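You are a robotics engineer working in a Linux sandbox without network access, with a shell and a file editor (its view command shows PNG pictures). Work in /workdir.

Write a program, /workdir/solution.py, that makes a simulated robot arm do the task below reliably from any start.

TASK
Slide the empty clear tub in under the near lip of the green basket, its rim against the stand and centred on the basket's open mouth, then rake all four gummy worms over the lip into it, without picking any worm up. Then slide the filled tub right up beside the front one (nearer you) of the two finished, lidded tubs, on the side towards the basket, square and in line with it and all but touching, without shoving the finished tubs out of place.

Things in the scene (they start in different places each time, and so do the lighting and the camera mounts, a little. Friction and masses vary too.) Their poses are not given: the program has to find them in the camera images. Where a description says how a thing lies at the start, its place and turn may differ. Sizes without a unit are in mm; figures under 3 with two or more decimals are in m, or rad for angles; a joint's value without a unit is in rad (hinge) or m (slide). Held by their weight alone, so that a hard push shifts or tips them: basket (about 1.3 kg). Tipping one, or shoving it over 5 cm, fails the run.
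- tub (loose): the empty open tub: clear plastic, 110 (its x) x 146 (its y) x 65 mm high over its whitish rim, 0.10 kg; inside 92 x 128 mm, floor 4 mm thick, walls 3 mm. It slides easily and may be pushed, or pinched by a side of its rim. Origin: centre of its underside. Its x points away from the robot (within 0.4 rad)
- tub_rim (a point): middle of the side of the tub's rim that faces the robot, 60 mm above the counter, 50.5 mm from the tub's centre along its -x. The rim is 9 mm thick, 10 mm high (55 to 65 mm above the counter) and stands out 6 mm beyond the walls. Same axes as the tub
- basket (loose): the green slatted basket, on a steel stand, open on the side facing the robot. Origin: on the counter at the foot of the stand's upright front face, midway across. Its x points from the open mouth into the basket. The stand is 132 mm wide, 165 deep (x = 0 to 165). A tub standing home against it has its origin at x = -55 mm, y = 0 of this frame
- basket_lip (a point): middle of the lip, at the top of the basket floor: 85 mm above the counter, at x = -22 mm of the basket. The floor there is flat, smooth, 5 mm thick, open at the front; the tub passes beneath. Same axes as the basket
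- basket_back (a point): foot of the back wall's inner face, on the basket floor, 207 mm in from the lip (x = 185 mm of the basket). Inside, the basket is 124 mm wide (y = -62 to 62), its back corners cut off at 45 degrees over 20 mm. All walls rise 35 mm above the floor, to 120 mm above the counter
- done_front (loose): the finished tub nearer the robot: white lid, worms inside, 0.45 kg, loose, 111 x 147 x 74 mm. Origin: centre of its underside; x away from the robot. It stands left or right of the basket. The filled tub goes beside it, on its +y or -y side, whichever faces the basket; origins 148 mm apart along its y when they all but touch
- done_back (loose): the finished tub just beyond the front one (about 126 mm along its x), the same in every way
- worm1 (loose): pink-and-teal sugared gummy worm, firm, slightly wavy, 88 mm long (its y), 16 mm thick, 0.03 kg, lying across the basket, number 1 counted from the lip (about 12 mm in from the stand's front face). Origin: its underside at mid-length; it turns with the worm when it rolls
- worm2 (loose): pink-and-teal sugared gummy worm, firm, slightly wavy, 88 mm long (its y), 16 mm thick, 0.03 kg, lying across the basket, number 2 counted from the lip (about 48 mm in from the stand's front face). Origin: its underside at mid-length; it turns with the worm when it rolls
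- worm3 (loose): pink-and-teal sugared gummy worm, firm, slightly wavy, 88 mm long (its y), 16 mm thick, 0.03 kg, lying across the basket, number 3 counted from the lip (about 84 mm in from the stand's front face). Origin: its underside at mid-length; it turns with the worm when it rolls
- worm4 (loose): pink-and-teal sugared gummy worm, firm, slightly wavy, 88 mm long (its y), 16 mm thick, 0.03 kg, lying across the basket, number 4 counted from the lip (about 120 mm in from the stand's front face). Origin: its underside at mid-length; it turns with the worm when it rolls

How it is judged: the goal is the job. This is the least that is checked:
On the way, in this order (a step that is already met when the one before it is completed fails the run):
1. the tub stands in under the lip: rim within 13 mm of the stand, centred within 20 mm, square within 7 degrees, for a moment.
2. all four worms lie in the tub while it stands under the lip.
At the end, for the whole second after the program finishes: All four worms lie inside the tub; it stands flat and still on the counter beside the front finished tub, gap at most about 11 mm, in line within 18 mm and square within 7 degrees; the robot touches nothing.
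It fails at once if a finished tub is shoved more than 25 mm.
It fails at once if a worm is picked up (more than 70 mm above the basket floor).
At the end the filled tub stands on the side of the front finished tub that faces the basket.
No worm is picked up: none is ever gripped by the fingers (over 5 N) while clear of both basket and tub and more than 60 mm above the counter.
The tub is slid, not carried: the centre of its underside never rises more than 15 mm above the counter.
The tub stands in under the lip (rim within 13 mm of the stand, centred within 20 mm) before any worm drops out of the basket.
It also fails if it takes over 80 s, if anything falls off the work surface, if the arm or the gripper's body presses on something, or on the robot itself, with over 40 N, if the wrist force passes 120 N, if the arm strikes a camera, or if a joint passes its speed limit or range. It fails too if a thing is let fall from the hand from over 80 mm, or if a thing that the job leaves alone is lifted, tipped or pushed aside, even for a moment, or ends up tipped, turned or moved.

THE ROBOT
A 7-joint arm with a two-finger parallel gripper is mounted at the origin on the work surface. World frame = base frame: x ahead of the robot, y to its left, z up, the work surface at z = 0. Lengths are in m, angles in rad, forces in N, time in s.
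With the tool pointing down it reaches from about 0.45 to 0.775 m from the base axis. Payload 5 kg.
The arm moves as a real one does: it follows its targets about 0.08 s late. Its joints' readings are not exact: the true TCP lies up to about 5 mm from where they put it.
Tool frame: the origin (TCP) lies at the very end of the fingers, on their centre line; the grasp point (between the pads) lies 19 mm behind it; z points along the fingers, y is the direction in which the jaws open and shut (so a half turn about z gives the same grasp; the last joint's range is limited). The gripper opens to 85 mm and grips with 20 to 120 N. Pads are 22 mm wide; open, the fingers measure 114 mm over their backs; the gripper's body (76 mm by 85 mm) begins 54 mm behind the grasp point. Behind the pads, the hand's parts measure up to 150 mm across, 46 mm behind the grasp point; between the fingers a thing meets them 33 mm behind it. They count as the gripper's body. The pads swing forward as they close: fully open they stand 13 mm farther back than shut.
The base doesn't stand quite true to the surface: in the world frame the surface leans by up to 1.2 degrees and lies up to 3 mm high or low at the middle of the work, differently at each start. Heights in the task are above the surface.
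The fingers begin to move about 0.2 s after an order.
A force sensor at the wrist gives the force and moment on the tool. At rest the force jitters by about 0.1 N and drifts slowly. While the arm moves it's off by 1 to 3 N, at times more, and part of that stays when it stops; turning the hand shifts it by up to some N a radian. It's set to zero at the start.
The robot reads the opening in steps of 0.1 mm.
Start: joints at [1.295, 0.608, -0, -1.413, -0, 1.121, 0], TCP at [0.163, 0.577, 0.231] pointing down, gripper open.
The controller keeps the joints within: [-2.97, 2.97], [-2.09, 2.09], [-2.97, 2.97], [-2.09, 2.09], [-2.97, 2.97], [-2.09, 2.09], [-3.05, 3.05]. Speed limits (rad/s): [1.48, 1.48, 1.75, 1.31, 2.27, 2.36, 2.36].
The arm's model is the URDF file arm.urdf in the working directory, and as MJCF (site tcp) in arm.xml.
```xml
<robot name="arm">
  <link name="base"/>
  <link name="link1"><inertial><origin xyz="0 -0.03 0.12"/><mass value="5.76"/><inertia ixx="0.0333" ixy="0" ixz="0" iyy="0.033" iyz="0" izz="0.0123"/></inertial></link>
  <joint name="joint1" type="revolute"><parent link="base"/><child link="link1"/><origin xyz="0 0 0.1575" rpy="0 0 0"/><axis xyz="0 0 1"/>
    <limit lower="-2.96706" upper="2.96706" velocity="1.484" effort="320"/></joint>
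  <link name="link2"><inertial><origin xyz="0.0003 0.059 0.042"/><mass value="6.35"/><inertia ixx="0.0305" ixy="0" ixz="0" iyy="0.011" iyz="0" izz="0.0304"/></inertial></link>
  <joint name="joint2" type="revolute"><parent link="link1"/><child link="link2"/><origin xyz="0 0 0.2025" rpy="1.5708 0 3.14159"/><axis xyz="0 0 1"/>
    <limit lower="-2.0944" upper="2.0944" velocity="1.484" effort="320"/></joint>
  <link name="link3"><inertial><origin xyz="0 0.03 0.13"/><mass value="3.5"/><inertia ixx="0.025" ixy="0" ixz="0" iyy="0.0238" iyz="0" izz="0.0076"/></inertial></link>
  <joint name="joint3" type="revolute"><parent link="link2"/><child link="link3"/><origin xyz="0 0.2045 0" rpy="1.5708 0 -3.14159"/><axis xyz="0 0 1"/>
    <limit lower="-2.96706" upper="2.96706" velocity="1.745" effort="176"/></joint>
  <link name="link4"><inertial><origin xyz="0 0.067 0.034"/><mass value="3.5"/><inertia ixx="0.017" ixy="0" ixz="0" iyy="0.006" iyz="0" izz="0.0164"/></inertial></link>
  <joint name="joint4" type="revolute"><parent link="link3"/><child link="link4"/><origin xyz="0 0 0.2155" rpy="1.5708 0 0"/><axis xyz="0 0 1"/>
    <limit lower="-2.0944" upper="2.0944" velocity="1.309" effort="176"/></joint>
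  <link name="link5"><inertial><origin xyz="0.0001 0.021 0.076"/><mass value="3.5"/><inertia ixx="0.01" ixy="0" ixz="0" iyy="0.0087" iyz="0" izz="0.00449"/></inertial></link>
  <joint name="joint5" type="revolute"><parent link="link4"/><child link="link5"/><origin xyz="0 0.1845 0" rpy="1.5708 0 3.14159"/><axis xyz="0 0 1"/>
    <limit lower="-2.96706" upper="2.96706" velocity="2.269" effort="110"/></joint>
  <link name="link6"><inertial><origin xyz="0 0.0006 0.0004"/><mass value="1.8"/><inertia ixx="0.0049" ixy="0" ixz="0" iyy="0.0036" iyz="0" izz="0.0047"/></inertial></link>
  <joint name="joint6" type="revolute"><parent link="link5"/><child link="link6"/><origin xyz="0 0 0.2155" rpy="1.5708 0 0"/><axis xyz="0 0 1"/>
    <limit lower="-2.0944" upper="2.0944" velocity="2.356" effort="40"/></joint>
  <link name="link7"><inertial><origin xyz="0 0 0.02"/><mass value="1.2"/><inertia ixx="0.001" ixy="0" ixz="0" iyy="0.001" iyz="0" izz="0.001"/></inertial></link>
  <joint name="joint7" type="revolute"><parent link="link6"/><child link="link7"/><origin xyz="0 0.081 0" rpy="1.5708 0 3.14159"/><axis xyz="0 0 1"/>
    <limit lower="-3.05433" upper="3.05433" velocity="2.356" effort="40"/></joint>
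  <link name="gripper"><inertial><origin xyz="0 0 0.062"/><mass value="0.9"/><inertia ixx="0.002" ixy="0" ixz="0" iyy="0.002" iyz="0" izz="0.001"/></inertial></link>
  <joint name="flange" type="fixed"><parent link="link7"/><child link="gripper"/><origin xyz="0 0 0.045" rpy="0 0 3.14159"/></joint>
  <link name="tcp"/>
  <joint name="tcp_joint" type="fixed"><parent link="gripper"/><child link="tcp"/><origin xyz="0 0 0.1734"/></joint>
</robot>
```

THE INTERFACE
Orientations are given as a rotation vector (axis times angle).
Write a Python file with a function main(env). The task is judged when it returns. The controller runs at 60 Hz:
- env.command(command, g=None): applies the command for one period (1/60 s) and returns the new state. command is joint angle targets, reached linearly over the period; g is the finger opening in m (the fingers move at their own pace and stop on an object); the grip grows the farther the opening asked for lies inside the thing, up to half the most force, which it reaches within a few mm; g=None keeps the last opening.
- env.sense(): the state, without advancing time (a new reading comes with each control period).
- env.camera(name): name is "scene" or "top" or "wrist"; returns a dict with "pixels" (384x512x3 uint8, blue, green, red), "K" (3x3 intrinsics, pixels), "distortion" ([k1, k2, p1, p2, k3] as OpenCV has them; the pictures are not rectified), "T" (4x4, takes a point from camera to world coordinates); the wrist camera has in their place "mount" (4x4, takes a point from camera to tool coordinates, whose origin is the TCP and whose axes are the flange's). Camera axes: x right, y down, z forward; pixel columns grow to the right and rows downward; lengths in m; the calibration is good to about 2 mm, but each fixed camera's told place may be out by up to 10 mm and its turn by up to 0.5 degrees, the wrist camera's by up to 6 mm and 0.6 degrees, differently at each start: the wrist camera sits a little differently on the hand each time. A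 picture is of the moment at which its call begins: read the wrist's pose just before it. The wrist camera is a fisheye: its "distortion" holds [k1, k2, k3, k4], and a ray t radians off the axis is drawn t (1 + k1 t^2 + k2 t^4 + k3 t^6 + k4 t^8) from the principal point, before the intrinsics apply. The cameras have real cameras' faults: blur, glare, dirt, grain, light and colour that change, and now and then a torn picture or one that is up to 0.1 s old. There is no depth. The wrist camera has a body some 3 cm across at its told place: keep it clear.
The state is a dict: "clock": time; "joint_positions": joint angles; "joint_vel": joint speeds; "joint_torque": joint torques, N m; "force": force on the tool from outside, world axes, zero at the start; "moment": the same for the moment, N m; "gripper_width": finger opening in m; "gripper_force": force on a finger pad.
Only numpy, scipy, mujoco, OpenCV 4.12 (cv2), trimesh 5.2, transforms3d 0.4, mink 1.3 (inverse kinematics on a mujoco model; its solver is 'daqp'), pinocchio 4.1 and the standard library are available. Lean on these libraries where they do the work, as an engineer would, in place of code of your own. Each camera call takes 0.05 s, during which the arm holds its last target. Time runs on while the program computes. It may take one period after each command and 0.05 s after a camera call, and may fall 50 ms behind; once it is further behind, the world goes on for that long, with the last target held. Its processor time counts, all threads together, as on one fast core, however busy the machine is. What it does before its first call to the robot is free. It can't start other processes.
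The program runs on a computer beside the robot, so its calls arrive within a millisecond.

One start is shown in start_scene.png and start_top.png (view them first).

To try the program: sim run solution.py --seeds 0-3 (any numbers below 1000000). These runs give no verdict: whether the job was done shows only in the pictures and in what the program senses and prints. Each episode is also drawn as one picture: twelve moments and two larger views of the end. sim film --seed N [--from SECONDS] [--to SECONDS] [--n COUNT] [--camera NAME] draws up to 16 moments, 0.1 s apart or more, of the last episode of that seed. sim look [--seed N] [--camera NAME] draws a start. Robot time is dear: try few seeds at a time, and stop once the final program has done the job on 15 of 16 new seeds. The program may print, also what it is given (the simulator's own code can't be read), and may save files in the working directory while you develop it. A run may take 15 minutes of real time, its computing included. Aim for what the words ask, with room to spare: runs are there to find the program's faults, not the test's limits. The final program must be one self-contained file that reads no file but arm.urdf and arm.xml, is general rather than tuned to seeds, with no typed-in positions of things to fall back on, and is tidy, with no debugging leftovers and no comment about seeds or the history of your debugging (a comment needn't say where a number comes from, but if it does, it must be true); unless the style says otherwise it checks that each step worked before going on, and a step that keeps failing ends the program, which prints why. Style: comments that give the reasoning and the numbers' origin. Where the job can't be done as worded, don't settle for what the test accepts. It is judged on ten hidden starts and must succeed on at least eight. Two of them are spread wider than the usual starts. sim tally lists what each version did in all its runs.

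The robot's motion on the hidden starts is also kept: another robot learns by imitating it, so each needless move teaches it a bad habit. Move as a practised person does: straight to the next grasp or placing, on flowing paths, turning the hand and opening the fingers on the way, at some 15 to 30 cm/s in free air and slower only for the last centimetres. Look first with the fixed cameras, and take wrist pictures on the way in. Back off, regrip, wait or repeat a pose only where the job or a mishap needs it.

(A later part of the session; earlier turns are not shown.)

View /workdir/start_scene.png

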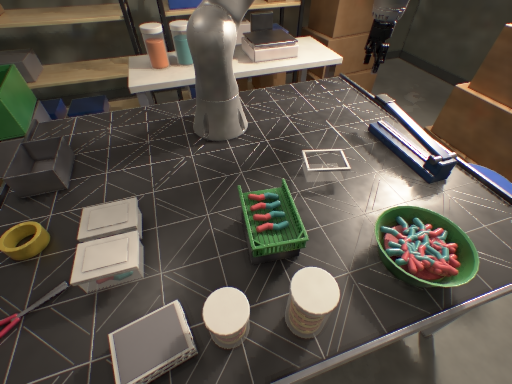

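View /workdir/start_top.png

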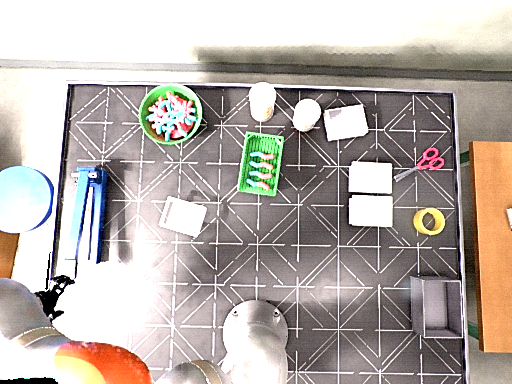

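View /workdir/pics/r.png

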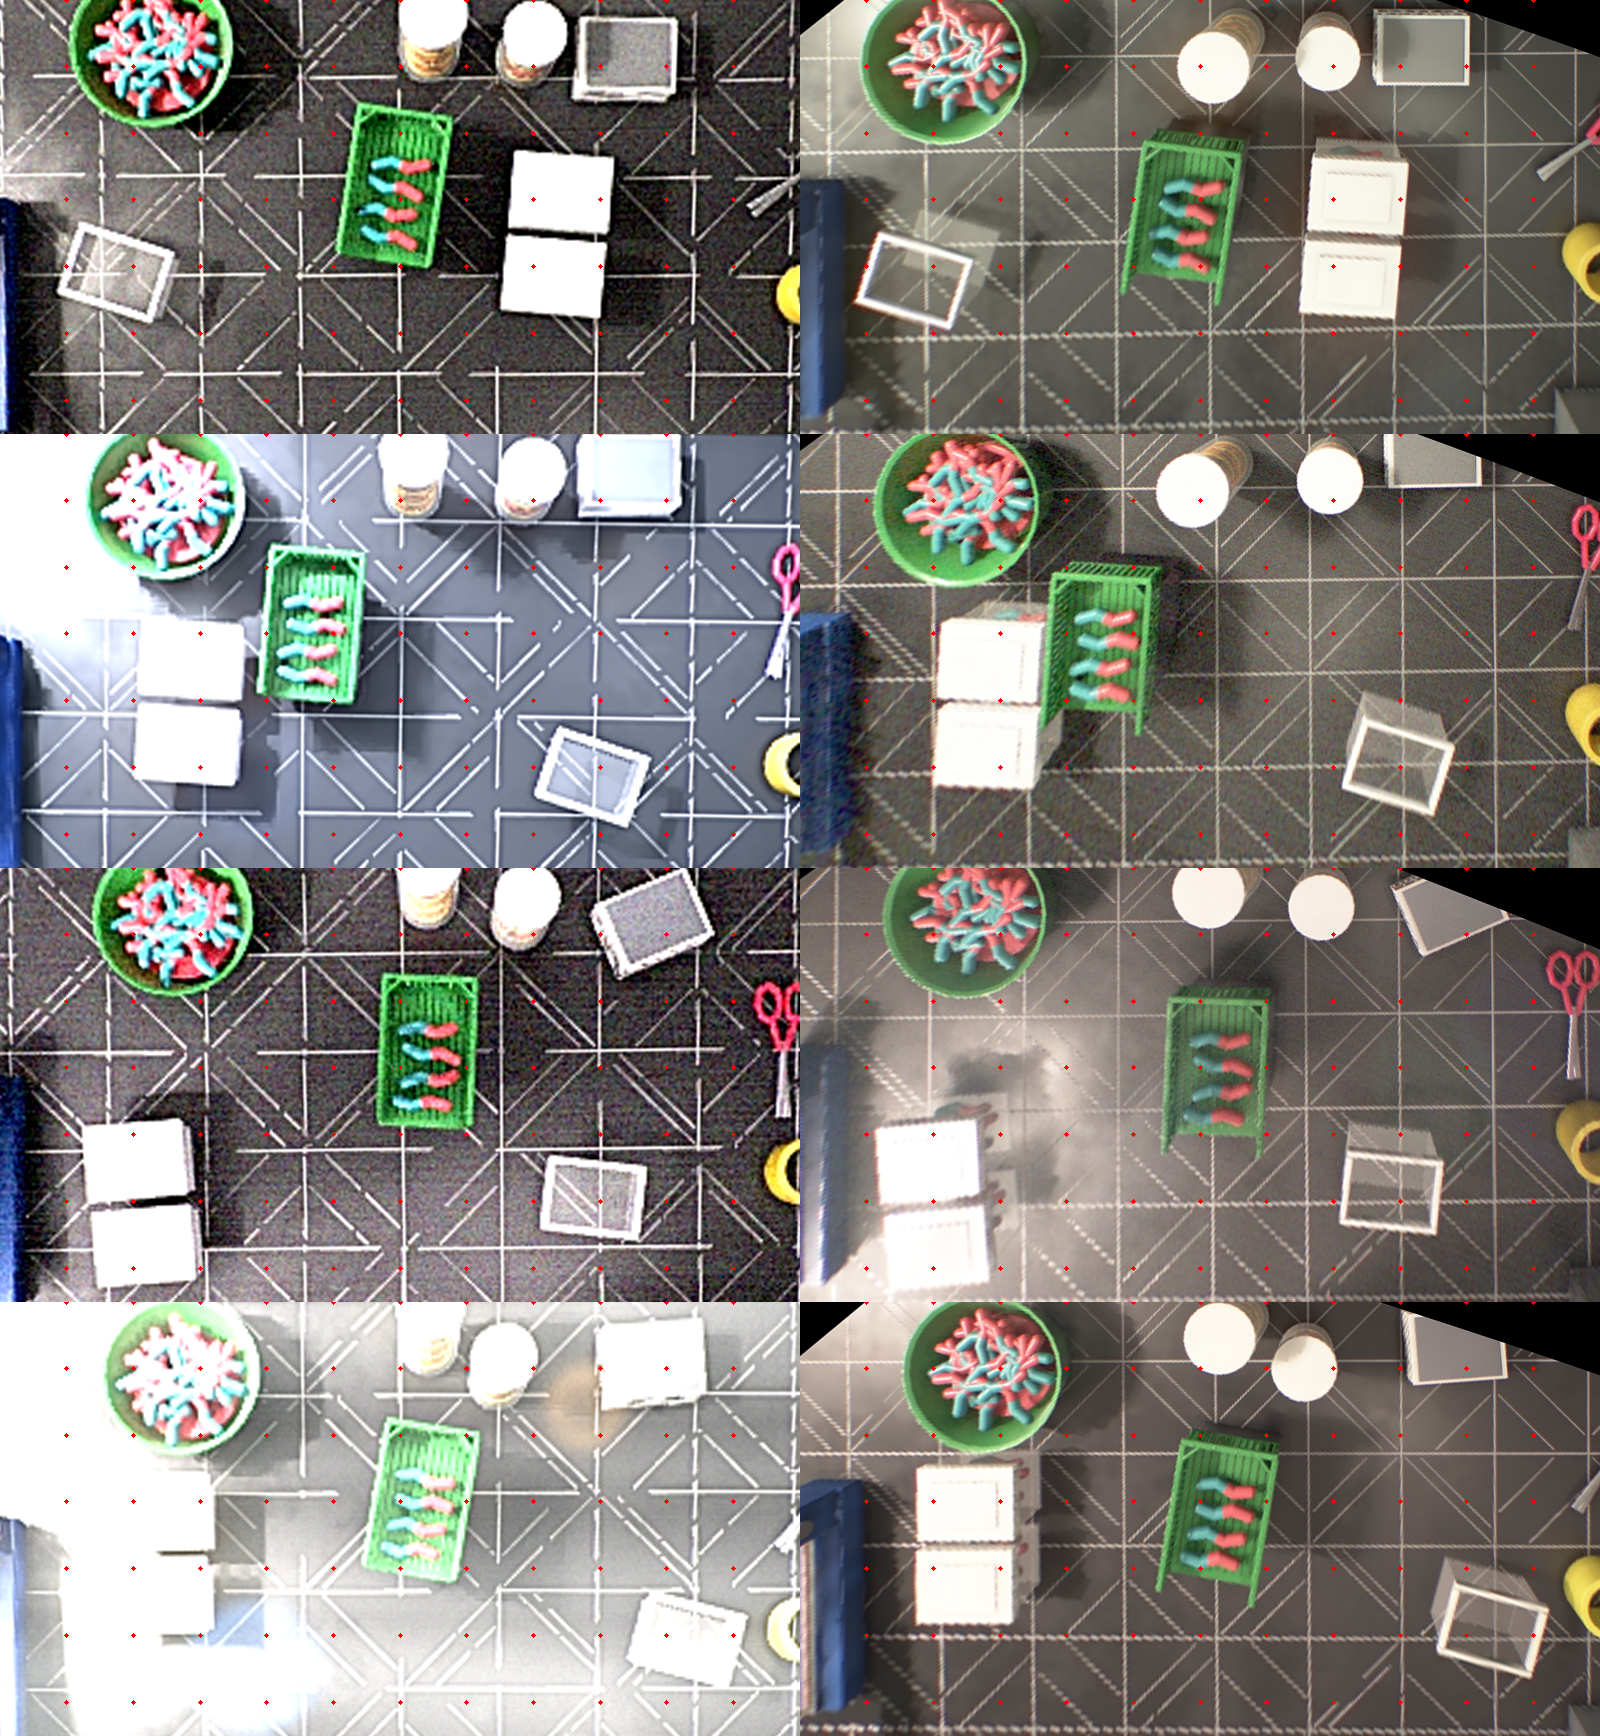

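```bash
cd /workdir; cat > explore.py <<'E'
import pickle, numpy as np, mujoco
from scipy.spatial.transform import Rotation as R
m=mujoco.MjModel.from_xml_path('arm.xml');d=mujoco.MjData(m)
def fk(q):
    d.qpos[:]=q;mujoco.mj_kinematics(m,d);mujoco.mj_comPos(m,d);return d.site_xpos[0].copy(),d.site_xmat[0].reshape(3,3).copy()
def ik(p,Rm,q):
    q=q.copy();J=np.zeros((6,7))
    for i in range(100):
        a,b=fk(q);e=np.r_[p-a,R.from_matrix(Rm@b.T).as_rotvec()]
        mujoco.mj_jacSite(m,d,J[:3],J[3:],0);J[:,2]=0
        q+=np.clip(J.T@np.linalg.solve(J@J.T+1e-4*np.eye(6),e),-.1,.1)
    return q
def main(env):
    q=env.sense()['joint_positions'];print(fk(q));out=[];log=[]
    D=np.diag([1.,-1,-1])
    for p,g,n in [((.45,.40,.2),.085,90),((.46,.36,.12),.04,50),((.46,.1,.2),.03,90),((.55,0.02,.2),.0,60),((.63,0.0,.16),.04,60),((.50,0.0,.14),.04,200),((.48,-.1,.16),.02,300),((.48,-.2,.16),.009,60)]:
        q1=ik(np.array(p),D,q)
        for i in range(n+25):
            s=min(1,(i+1)/n);s=s**3*(10-15*s+6*s*s);st=env.command(q+(q1-q)*s,g);log.append((q+(q1-q)*s,g,st))
        q=q1
        out.append((env.sense(),{n:env.camera(n) for n in('wrist','scene','top')}))
    pickle.dump((out,log),open('data/explore.pkl','wb'))
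E
sim run explore.py --seeds 2; cat > v3.py <<'E'
import pickle,numpy as np,cv2
out,log=pickle.load(open('data/explore.pkl','rb'))
im=[cv2.resize(o[1]['wrist']['pixels'],None,fx=1.5,fy=1.5,interpolation=cv2.INTER_CUBIC) for o in out]
cv2.imwrite('pics/r.png',np.vstack([np.hstack(im[i:i+2]) for i in range(0,8,2)]))
cr=[]
for i,(u,v) in [(0,(372,150)),(0,(132,210)),(5,(155,195)),(5,(345,175)),(6,(345,150)),(7,(375,155)),(7,(130,240)),(8,(355,170)),(8,(138,215)),(9,(110,210)),(11,(265,220)),(1,(300,205))]:
    d=pickle.load(open(f'data/start{i}.pkl','rb'))
    cr.append(cv2.resize(d['scene'][0]['pixels'][v-50:v+50,u-50:u+50],None,fx=4,fy=4,interpolation=cv2.INTER_CUBIC))
cv2.imwrite('pics/r2.png',np.vstack([np.hstack(cr[i:i+4]) for i in range(0,12,4)]))
np.set_printoptions(precision=2,suppress=True,linewidth=150)
for q,g,s in log[::15]: print('%.2f'%s['clock'],s['force'],s['moment'],g,'%.4f'%s['gripper_width'],'%.2f'%abs(s['joint_vel']).max(),(q-s['joint_positions'])*1000)
E
python v3.py
```

View /workdir/pics/r.png

View /workdir/pics/r2.png

```text
seed 2: ran (21.0 s)
  peaks (forces smoothed over 0.04 s; joint_speed as a share of its limit): {'wrist_N': 1.83, 'joint_speed': 0.48}
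  printed:
    (array([0.16338292, 0.57731181, 0.23131898]), array([[ 2.72307633e-01,  9.62210244e-01, -4.92635054e-06],
           [ 9.62210243e-01, -2.72307634e-01, -1.20507239e-05],
           [-1.29368129e-05, -1.45868083e-06, -1.00000000e+00]]))
seed 2 drawn, picture: /workdir/pics/film_13_2.png
1 run
0.02 [ 0.05  0.05 -0.03] [0. 0. 0.] 0.085 0.0854 0.00 [-0.01  0.    0.    0.   -0.    0.    0.01]
0.27 [-1.44 -0.4   0.24] [ 0.03  0.08 -0.  ] 0.085 0.0851 0.20 [-12.46   0.87  -0.22  -0.49  -0.03  -1.3   15.52]
0.52 [-1.78 -0.2  -0.77] [ 0.05  0.08 -0.  ] 0.085 0.0849 0.63 [-36.01   2.48  -0.28  -1.41  -0.04  -3.79  45.41]
0.77 [-0.13 -1.35 -0.78] [ 0.05 -0.01 -0.01] 0.085 0.0849 0.89 [-48.18   3.3   -0.1   -1.89  -0.01  -5.1   61.31]
1.02 [ 0.25 -1.23  0.81] [-0.01 -0.08 -0.02] 0.085 0.0849 0.77 [-40.19   2.74   0.15  -1.57   0.03  -4.29  51.65]
1.27 [-1.71 -2.97  0.06] [-0.06 -0.08 -0.02] 0.085 0.0849 0.37 [-17.65   1.2    0.3   -0.68   0.04  -1.93  23.21]
1.52 [-0.99 -1.18 -0.39] [-0.03 -0.03 -0.01] 0.085 0.0849 0.02 [-0.55  0.03  0.16 -0.02  0.02 -0.09  1.12]
1.77 [-1.75 -0.82  0.01] [ 0.   -0.01 -0.02] 0.085 0.0849 0.00 [ 0. -0.  0. -0. -0.  0.  0.]
2.17 [-1.88 -0.63  0.6 ] [ 0.01 -0.01 -0.02] 0.04 0.0849 0.02 [-0.76  0.9  -0.01 -1.36 -0.   -2.19 -0.66]
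2.42 [-2.71  0.39  1.35] [ 0.03 -0.01 -0.03] 0.04 0.0658 0.33 [ -8.21   9.67  -0.09 -14.55  -0.01 -23.66  -8.04]
2.67 [-2.4  -1.08 -1.37] [-0.02 -0.02 -0.02] 0.04 0.0401 0.34 [ -7.51   8.73   0.05 -13.31   0.   -22.24  -7.55]
2.92 [-1.81 -1.   -0.73] [-0.01 -0.02 -0.02] 0.04 0.0401 0.03 [-0.33  0.32  0.08 -0.68  0.01 -1.44 -0.48]
3.17 [-1.57 -0.78 -0.09] [ 0.   -0.02 -0.03] 0.04 0.0401 0.00 [ 0.   -0.01  0.    0.    0.   -0.   -0.  ]
3.57 [-1.74 -0.43 -0.16] [ 0.02 -0.01 -0.02] 0.03 0.0401 0.01 [-1.03 -0.76 -0.02 -0.71 -0.    0.04 -1.01]
3.82 [-2.11  1.09  0.28] [ 0.08  0.01 -0.03] 0.03 0.0300 0.21 [-16.18 -11.99  -0.22 -11.08  -0.03   0.8  -15.83]
4.07 [ 0.29 -0.42 -1.64] [ 0.05 -0.03 -0.03] 0.03 0.0300 0.47 [-33.26 -24.69  -0.15 -23.02  -0.02   1.63 -32.95]
4.32 [-0.66 -0.92  0.6 ] [-0.02 -0.03 -0.03] 0.03 0.0300 0.56 [-37.76 -28.07   0.05 -26.31   0.01   1.83 -37.76]
4.57 [-0.53 -1.31  0.  ] [-0.07 -0.02 -0.02] 0.03 0.0300 0.41 [-26.61 -19.77   0.18 -18.62   0.03   1.26 -26.87]
4.82 [-1.38 -1.18  0.14] [-0.06  0.01 -0.02] 0.03 0.0300 0.14 [-7.96 -5.89  0.18 -5.63  0.02  0.35 -8.28]
5.07 [-1.74 -0.89 -0.08] [ 0.01 -0.02 -0.02] 0.03 0.0300 0.00 [-0.01 -0.    0.03 -0.04  0.    0.   -0.1 ]
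5.32 [-1.5  -0.74 -0.11] [-0.   -0.01 -0.03] 0.03 0.0300 0.00 [ 0. -0. -0.  0. -0.  0. -0.]
5.72 [-2.18 -0.49  0.29] [ 0.04  0.05 -0.02] 0.0 0.0300 0.08 [-5.3   4.64 -0.09  7.31 -0.02  2.59 -5.19]
5.97 [-3.41  0.58  0.01] [ 0.04  0.03 -0.03] 0.0 0.0001 0.39 [-20.35  17.78  -0.14  28.01  -0.02  10.16 -20.09]
6.22 [-0.96 -1.32 -0.14] [-0.02 -0.05 -0.02] 0.0 0.0000 0.41 [-19.25  16.83   0.03  26.59   0.01   9.85 -19.28]
6.47 [-0.65 -1.25  0.23] [-0.05 -0.05 -0.04] 0.0 0.0000 0.10 [-3.72  3.31  0.17  5.34  0.03  2.11 -4.02]
6.72 [-1.71 -0.83 -0.04] [ 0.   -0.   -0.02] 0.0 0.0000 0.00 [ 0.02 -0.01  0.    0.01  0.    0.01 -0.02]
7.12 [-1.8  -0.89  0.01] [ 0.   -0.01 -0.02] 0.04 0.0000 0.00 [-0.    0.01  0.    0.01  0.   -0.   -0.  ]
7.37 [-3.14 -0.43  0.64] [ 0.01  0.04 -0.02] 0.04 0.0083 0.19 [-2.21 12.94 -0.03 15.24 -0.01  2.34 -2.16]
7.62 [-1.55 -1.46  1.34] [-0.    0.   -0.03] 0.04 0.0399 0.46 [-4.59 26.76 -0.02 31.69 -0.    5.05 -4.54]
7.87 [-2.06 -1.29 -0.27] [-0.02 -0.05 -0.03] 0.04 0.0401 0.33 [-2.98 17.41  0.02 20.88  0.    3.43 -3.02]
8.12 [-1.17 -0.85  0.19] [-0.02 -0.03 -0.02] 0.04 0.0401 0.03 [-0.11  0.7   0.02  1.07  0.    0.24 -0.17]
8.37 [-1.73 -0.76  0.17] [ 0.   -0.01 -0.03] 0.04 0.0401 0.00 [ 0.   -0.01 -0.    0.   -0.    0.    0.  ]
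8.77 [-1.74 -0.83  0.05] [-0.   -0.01 -0.02] 0.04 0.0401 0.00 [-0.   -0.05  0.   -0.1   0.   -0.04 -0.  ]
9.02 [-1.72 -0.84  0.16] [ 0.   -0.02 -0.02] 0.04 0.0401 0.02 [-0.   -0.92  0.   -1.92 -0.   -0.99 -0.  ]
9.27 [-1.4  -1.02 -0.26] [-0.   -0.01 -0.01] 0.04 0.0401 0.07 [ 0.   -2.54 -0.   -5.27  0.   -2.76  0.  ]
9.52 [-1.64 -1.37 -0.22] [ 0.   -0.02 -0.03] 0.04 0.0401 0.13 [-0.   -4.43  0.   -9.28 -0.   -4.82  0.  ]
9.77 [-1.31 -1.18 -0.29] [-0.   -0.02 -0.03] 0.04 0.0401 0.19 [  0.    -6.18  -0.   -12.95   0.    -6.74   0.  ]
10.02 [-1.88 -0.42  0.81] [-0.   -0.01 -0.02] 0.04 0.0401 0.23 [ -0.    -7.5   -0.   -15.72  -0.    -8.19  -0.  ]
10.27 [-1.36 -1.63  0.22] [ 0.   -0.01 -0.02] 0.04 0.0401 0.25 [ -0.    -8.19   0.   -17.16   0.    -8.96  -0.  ]
10.52 [-1.2  -0.51 -0.17] [-0.   -0.01 -0.03] 0.04 0.0401 0.25 [  0.    -8.15   0.   -17.09  -0.    -8.94   0.  ]
10.77 [-1.3  -0.77 -0.12] [ 0.    0.   -0.03] 0.04 0.0401 0.23 [  0.    -7.39   0.   -15.5   -0.    -8.12   0.  ]
11.02 [-1.84 -0.89  0.28] [ 0.    0.   -0.02] 0.04 0.0401 0.19 [ -0.    -6.02   0.   -12.64  -0.    -6.63  -0.  ]
11.27 [-1.77 -0.68 -0.09] [-0.01  0.   -0.02] 0.04 0.0401 0.13 [-0.   -4.24  0.   -8.9   0.   -4.69 -0.  ]
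11.52 [-1.53 -1.02 -0.29] [-0.    0.   -0.02] 0.04 0.0401 0.08 [ 0.   -2.36  0.   -4.96 -0.   -2.63  0.  ]
11.77 [-1.57 -0.73  0.27] [ 0.    0.   -0.01] 0.04 0.0401 0.03 [ 0.   -0.78 -0.   -1.66  0.   -0.9   0.  ]
12.02 [-1.46 -0.9   0.08] [-0.01 -0.01 -0.02] 0.04 0.0401 0.00 [ 0.   -0.02  0.   -0.05  0.   -0.04 -0.  ]
12.27 [-1.32 -0.98  0.17] [-0.   -0.01 -0.02] 0.04 0.0401 0.00 [-0.  0. -0. -0. -0. -0. -0.]
12.67 [-1.47 -0.98  0.08] [ 0.   -0.01 -0.02] 0.02 0.0401 0.00 [-0.01 -0.    0.   -0.   -0.    0.   -0.01]
12.92 [-1.57 -0.86  0.07] [-0.   -0.   -0.02] 0.02 0.0206 0.00 [-0.28 -0.07 -0.   -0.02 -0.    0.03 -0.27]
13.17 [-1.36 -0.9   0.23] [-0.   -0.01 -0.02] 0.02 0.0200 0.01 [-0.82 -0.21 -0.01 -0.07 -0.    0.13 -0.81]
13.42 [-1.69 -0.94  0.06] [ 0.   -0.02 -0.02] 0.02 0.0200 0.02 [-1.53 -0.38 -0.01 -0.14 -0.    0.24 -1.52]
13.67 [-1.51 -0.88  0.14] [ 0.   -0.01 -0.02] 0.02 0.0200 0.03 [-2.33 -0.58 -0.01 -0.21 -0.    0.37 -2.32]
13.92 [-1.35 -0.63  0.22] [ 0.   -0.01 -0.02] 0.02 0.0200 0.05 [-3.13 -0.78 -0.01 -0.28 -0.    0.5  -3.11]
14.17 [-0.9  -0.79  0.47] [ 0.01 -0.   -0.01] 0.02 0.0200 0.06 [-3.86 -0.96 -0.01 -0.35  0.    0.61 -3.85]
14.42 [-1.35 -0.85 -0.03] [ 0.   -0.01 -0.03] 0.02 0.0200 0.07 [-4.47 -1.11 -0.01 -0.4  -0.    0.71 -4.46]
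14.67 [-1.24 -0.19  0.53] [ 0.01 -0.01 -0.02] 0.02 0.0200 0.07 [-4.93 -1.23 -0.   -0.45 -0.    0.79 -4.92]
14.92 [-2.31 -0.72  0.11] [-0.   -0.02 -0.02] 0.02 0.0200 0.08 [-5.19 -1.29 -0.   -0.47 -0.    0.83 -5.19]
15.17 [-2.02 -0.43 -0.11] [ 0.01 -0.01 -0.02] 0.02 0.0200 0.08 [-5.25 -1.31 -0.   -0.47 -0.    0.84 -5.25]
15.42 [-1.2  -0.91  0.36] [-0.   -0.01 -0.02] 0.02 0.0200 0.08 [-5.1  -1.27  0.   -0.46 -0.    0.81 -5.1 ]
15.67 [-1.3  -0.41  0.08] [ 0.   -0.01 -0.01] 0.02 0.0200 0.07 [-4.75 -1.18  0.   -0.43  0.    0.76 -4.76]
15.92 [-1.53  0.02  0.08] [-0.   -0.01 -0.02] 0.02 0.0200 0.06 [-4.22 -1.05  0.01 -0.38  0.    0.67 -4.23]
16.17 [-1.94 -0.82 -0.15] [-0.   -0.   -0.02] 0.02 0.0200 0.05 [-3.55 -0.89  0.01 -0.32  0.    0.56 -3.56]
16.42 [-1.46 -0.97  0.08] [-0.   -0.01 -0.02] 0.02 0.0200 0.04 [-2.78 -0.69  0.01 -0.25 -0.    0.45 -2.79]
16.67 [-1.69 -0.73 -0.4 ] [-0.01 -0.02 -0.03] 0.02 0.0200 0.03 [-1.98 -0.49  0.01 -0.18  0.    0.32 -1.99]
16.92 [-1.52 -1.19  0.4 ] [-0.01 -0.02 -0.02] 0.02 0.0200 0.02 [-1.21 -0.3   0.01 -0.11  0.    0.19 -1.22]
17.17 [-1.98 -0.91  0.  ] [-0.01 -0.01 -0.02] 0.02 0.0200 0.01 [-0.55 -0.14  0.01 -0.05  0.    0.09 -0.56]
17.42 [-1.68 -0.76 -0.08] [-0.   -0.02 -0.02] 0.02 0.0200 0.00 [-0.12 -0.03  0.   -0.01  0.    0.02 -0.13]
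17.67 [-1.65 -0.89 -0.2 ] [ 0.   -0.01 -0.02] 0.02 0.0200 0.00 [-0. -0. -0. -0. -0.  0. -0.]
17.92 [-1.69 -0.89 -0.08] [ 0.   -0.01 -0.02] 0.02 0.0200 0.00 [ 0. -0.  0. -0. -0.  0.  0.]
18.32 [-1.16  0.24  0.14] [ 0.04 -0.   -0.02] 0.009 0.0200 0.06 [-5.66  1.61 -0.1   2.72 -0.01  1.07 -5.53]
18.57 [-1.53  1.07 -0.78] [ 0.04 -0.02 -0.02] 0.009 0.0090 0.30 [-21.69   6.17  -0.15  10.4   -0.02   4.21 -21.41]
18.82 [-1.06 -0.68  0.18] [-0.04 -0.01 -0.02] 0.009 0.0090 0.32 [-20.5    5.84   0.06   9.87   0.01   4.08 -20.55]
19.07 [-2.36 -2.   -0.31] [-0.05  0.   -0.03] 0.009 0.0090 0.08 [-3.98  1.14  0.18  1.97  0.02  0.87 -4.29]
19.32 [-1.6  -0.67  0.05] [ 0.   -0.01 -0.02] 0.009 0.0090 0.00 [ 0.02 -0.01  0.01  0.    0.    0.   -0.02]
```

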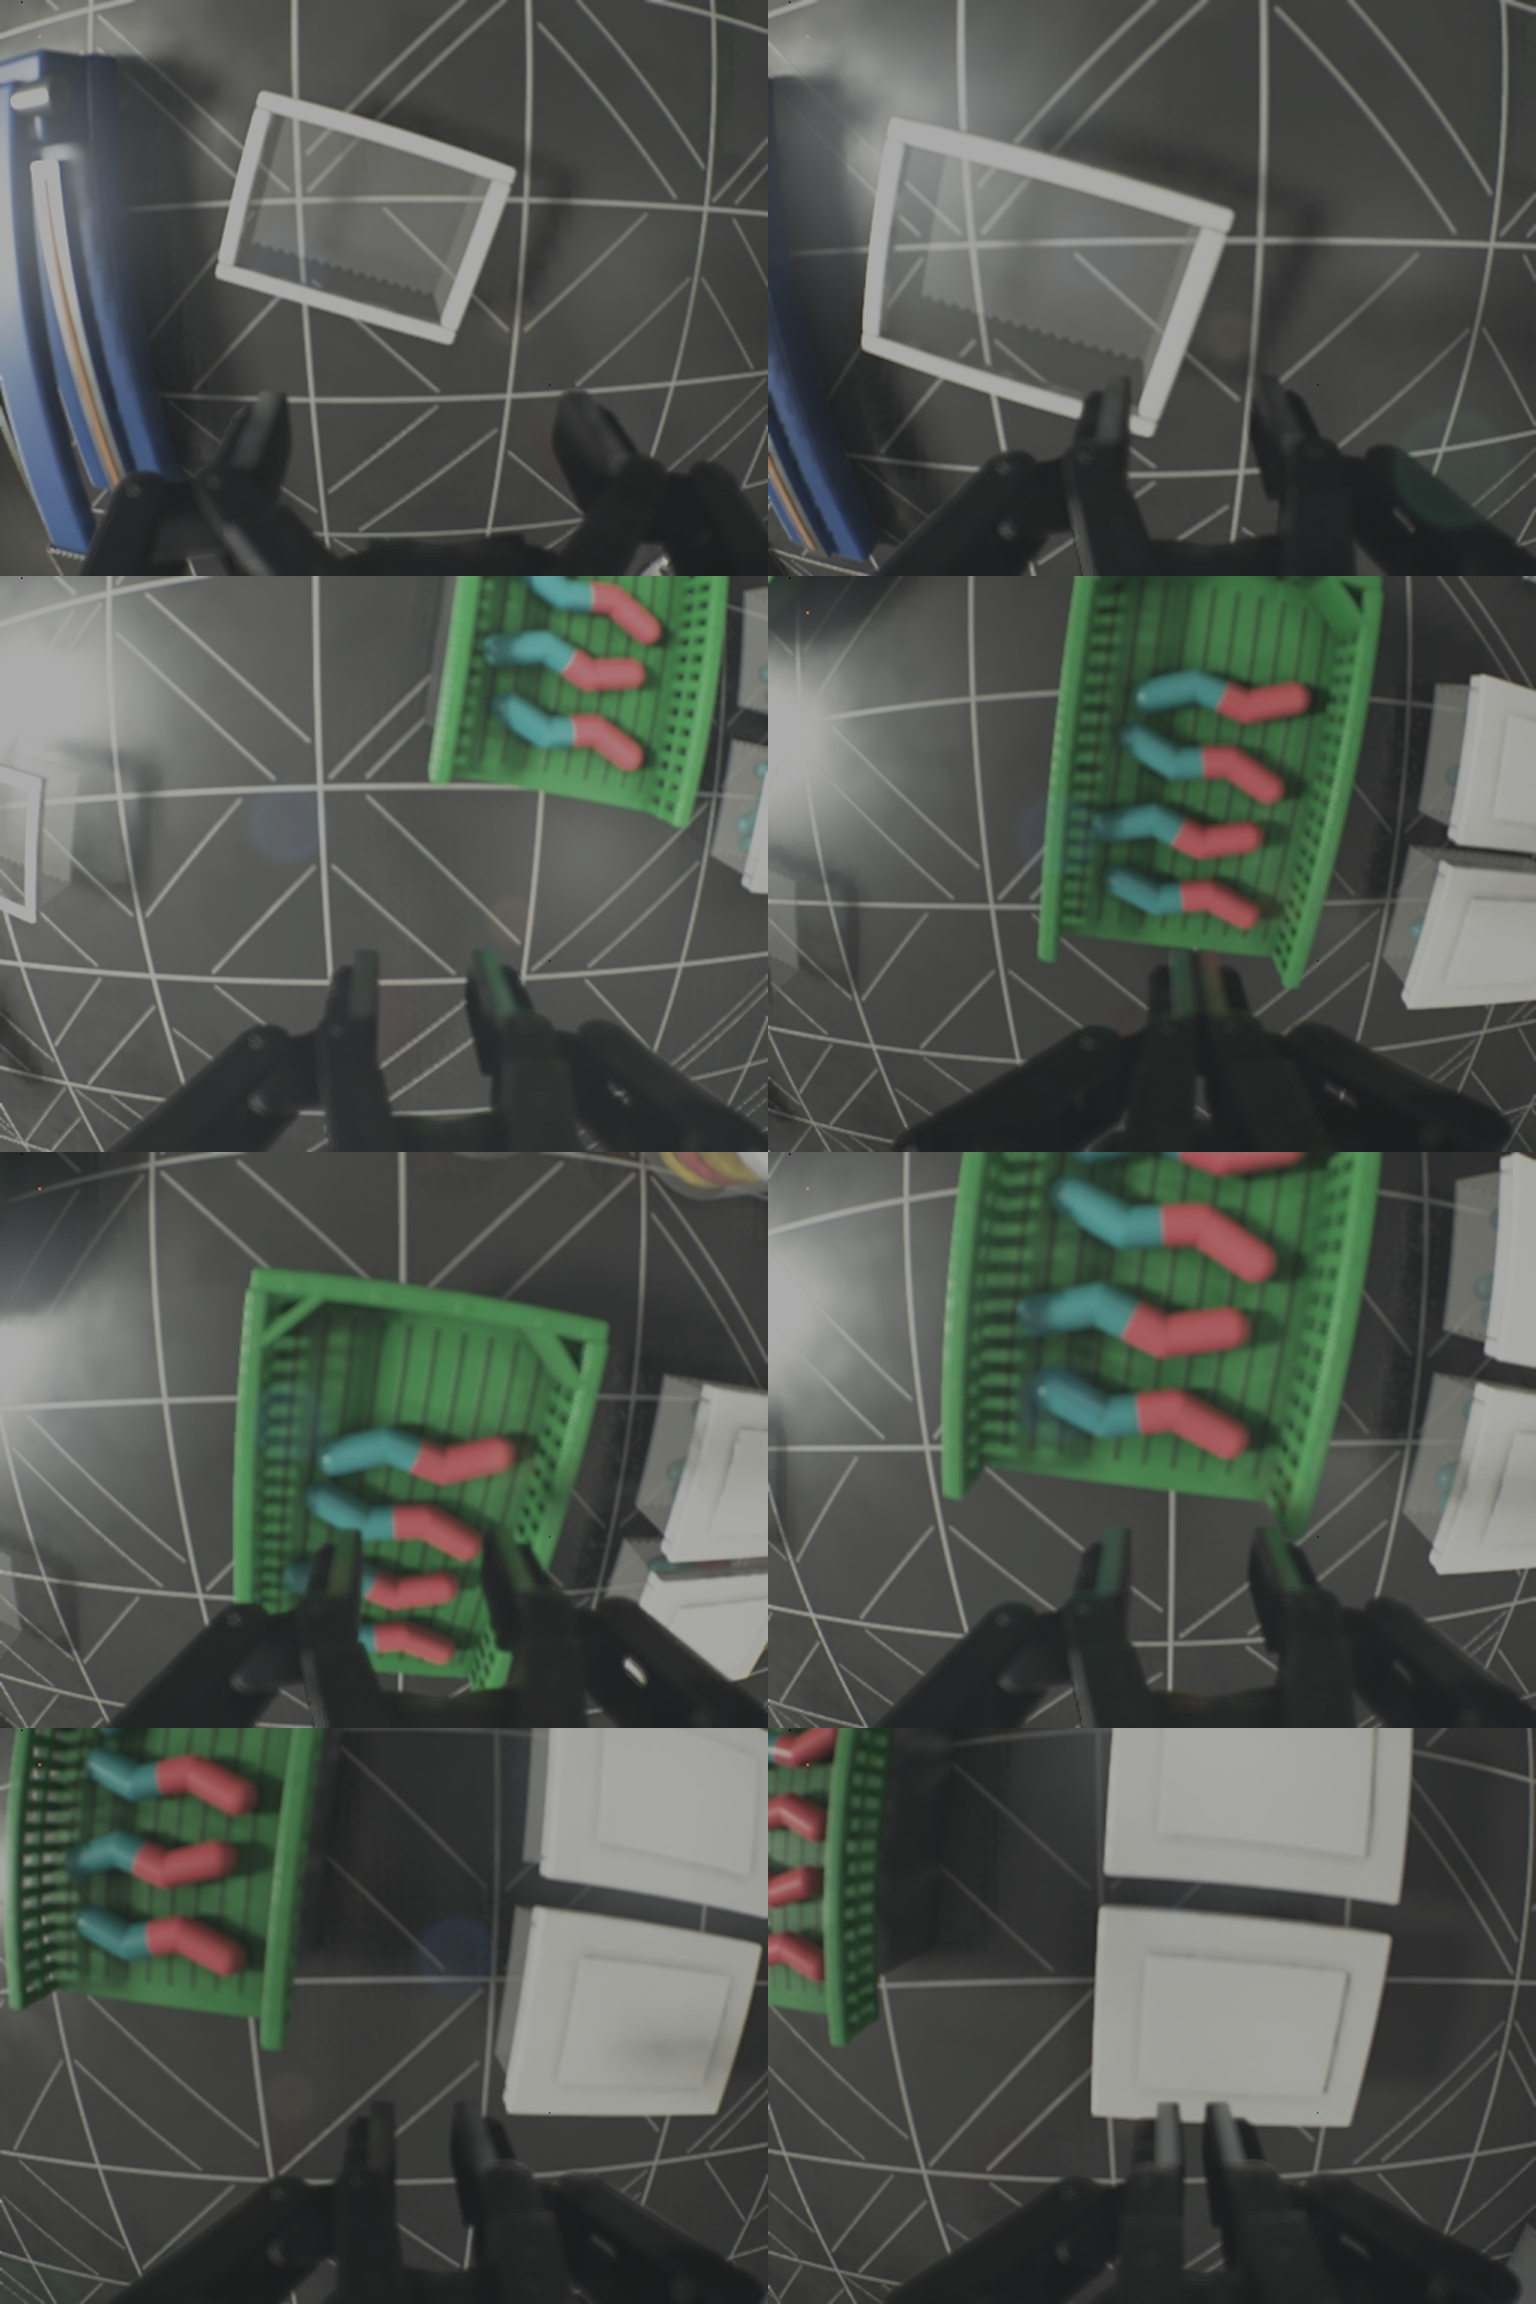

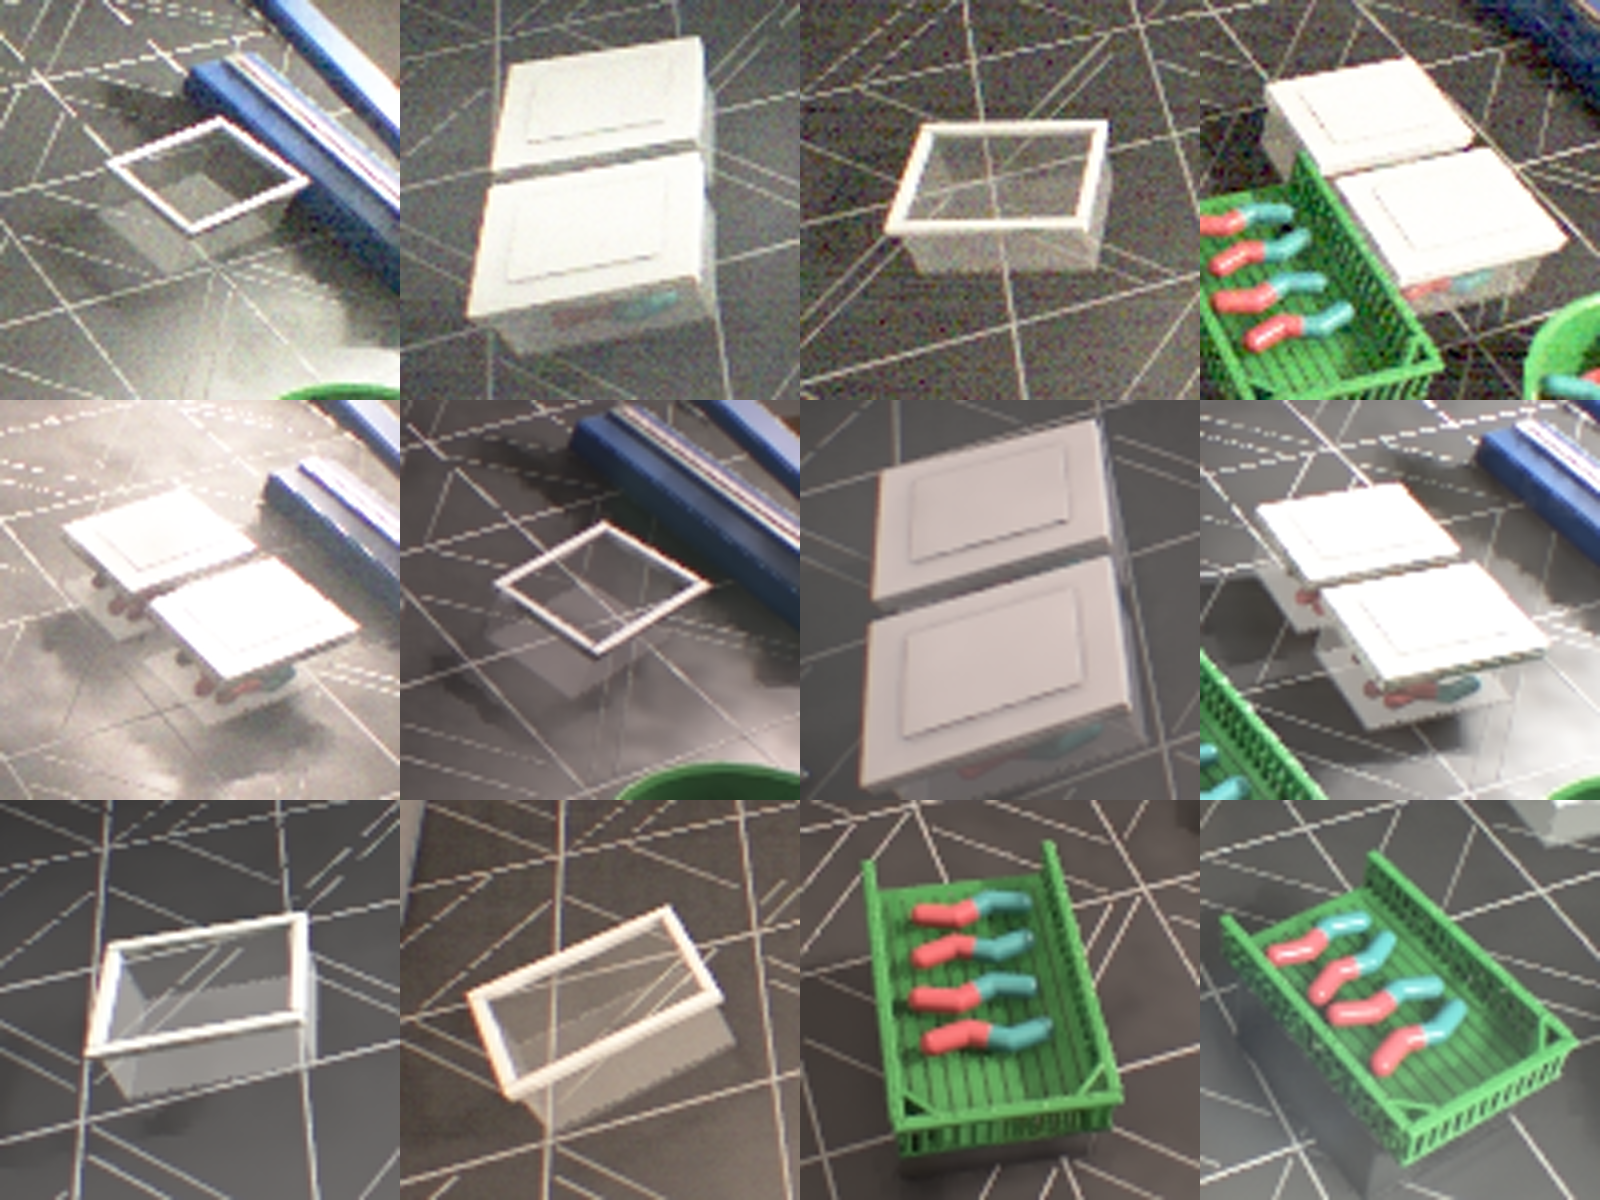

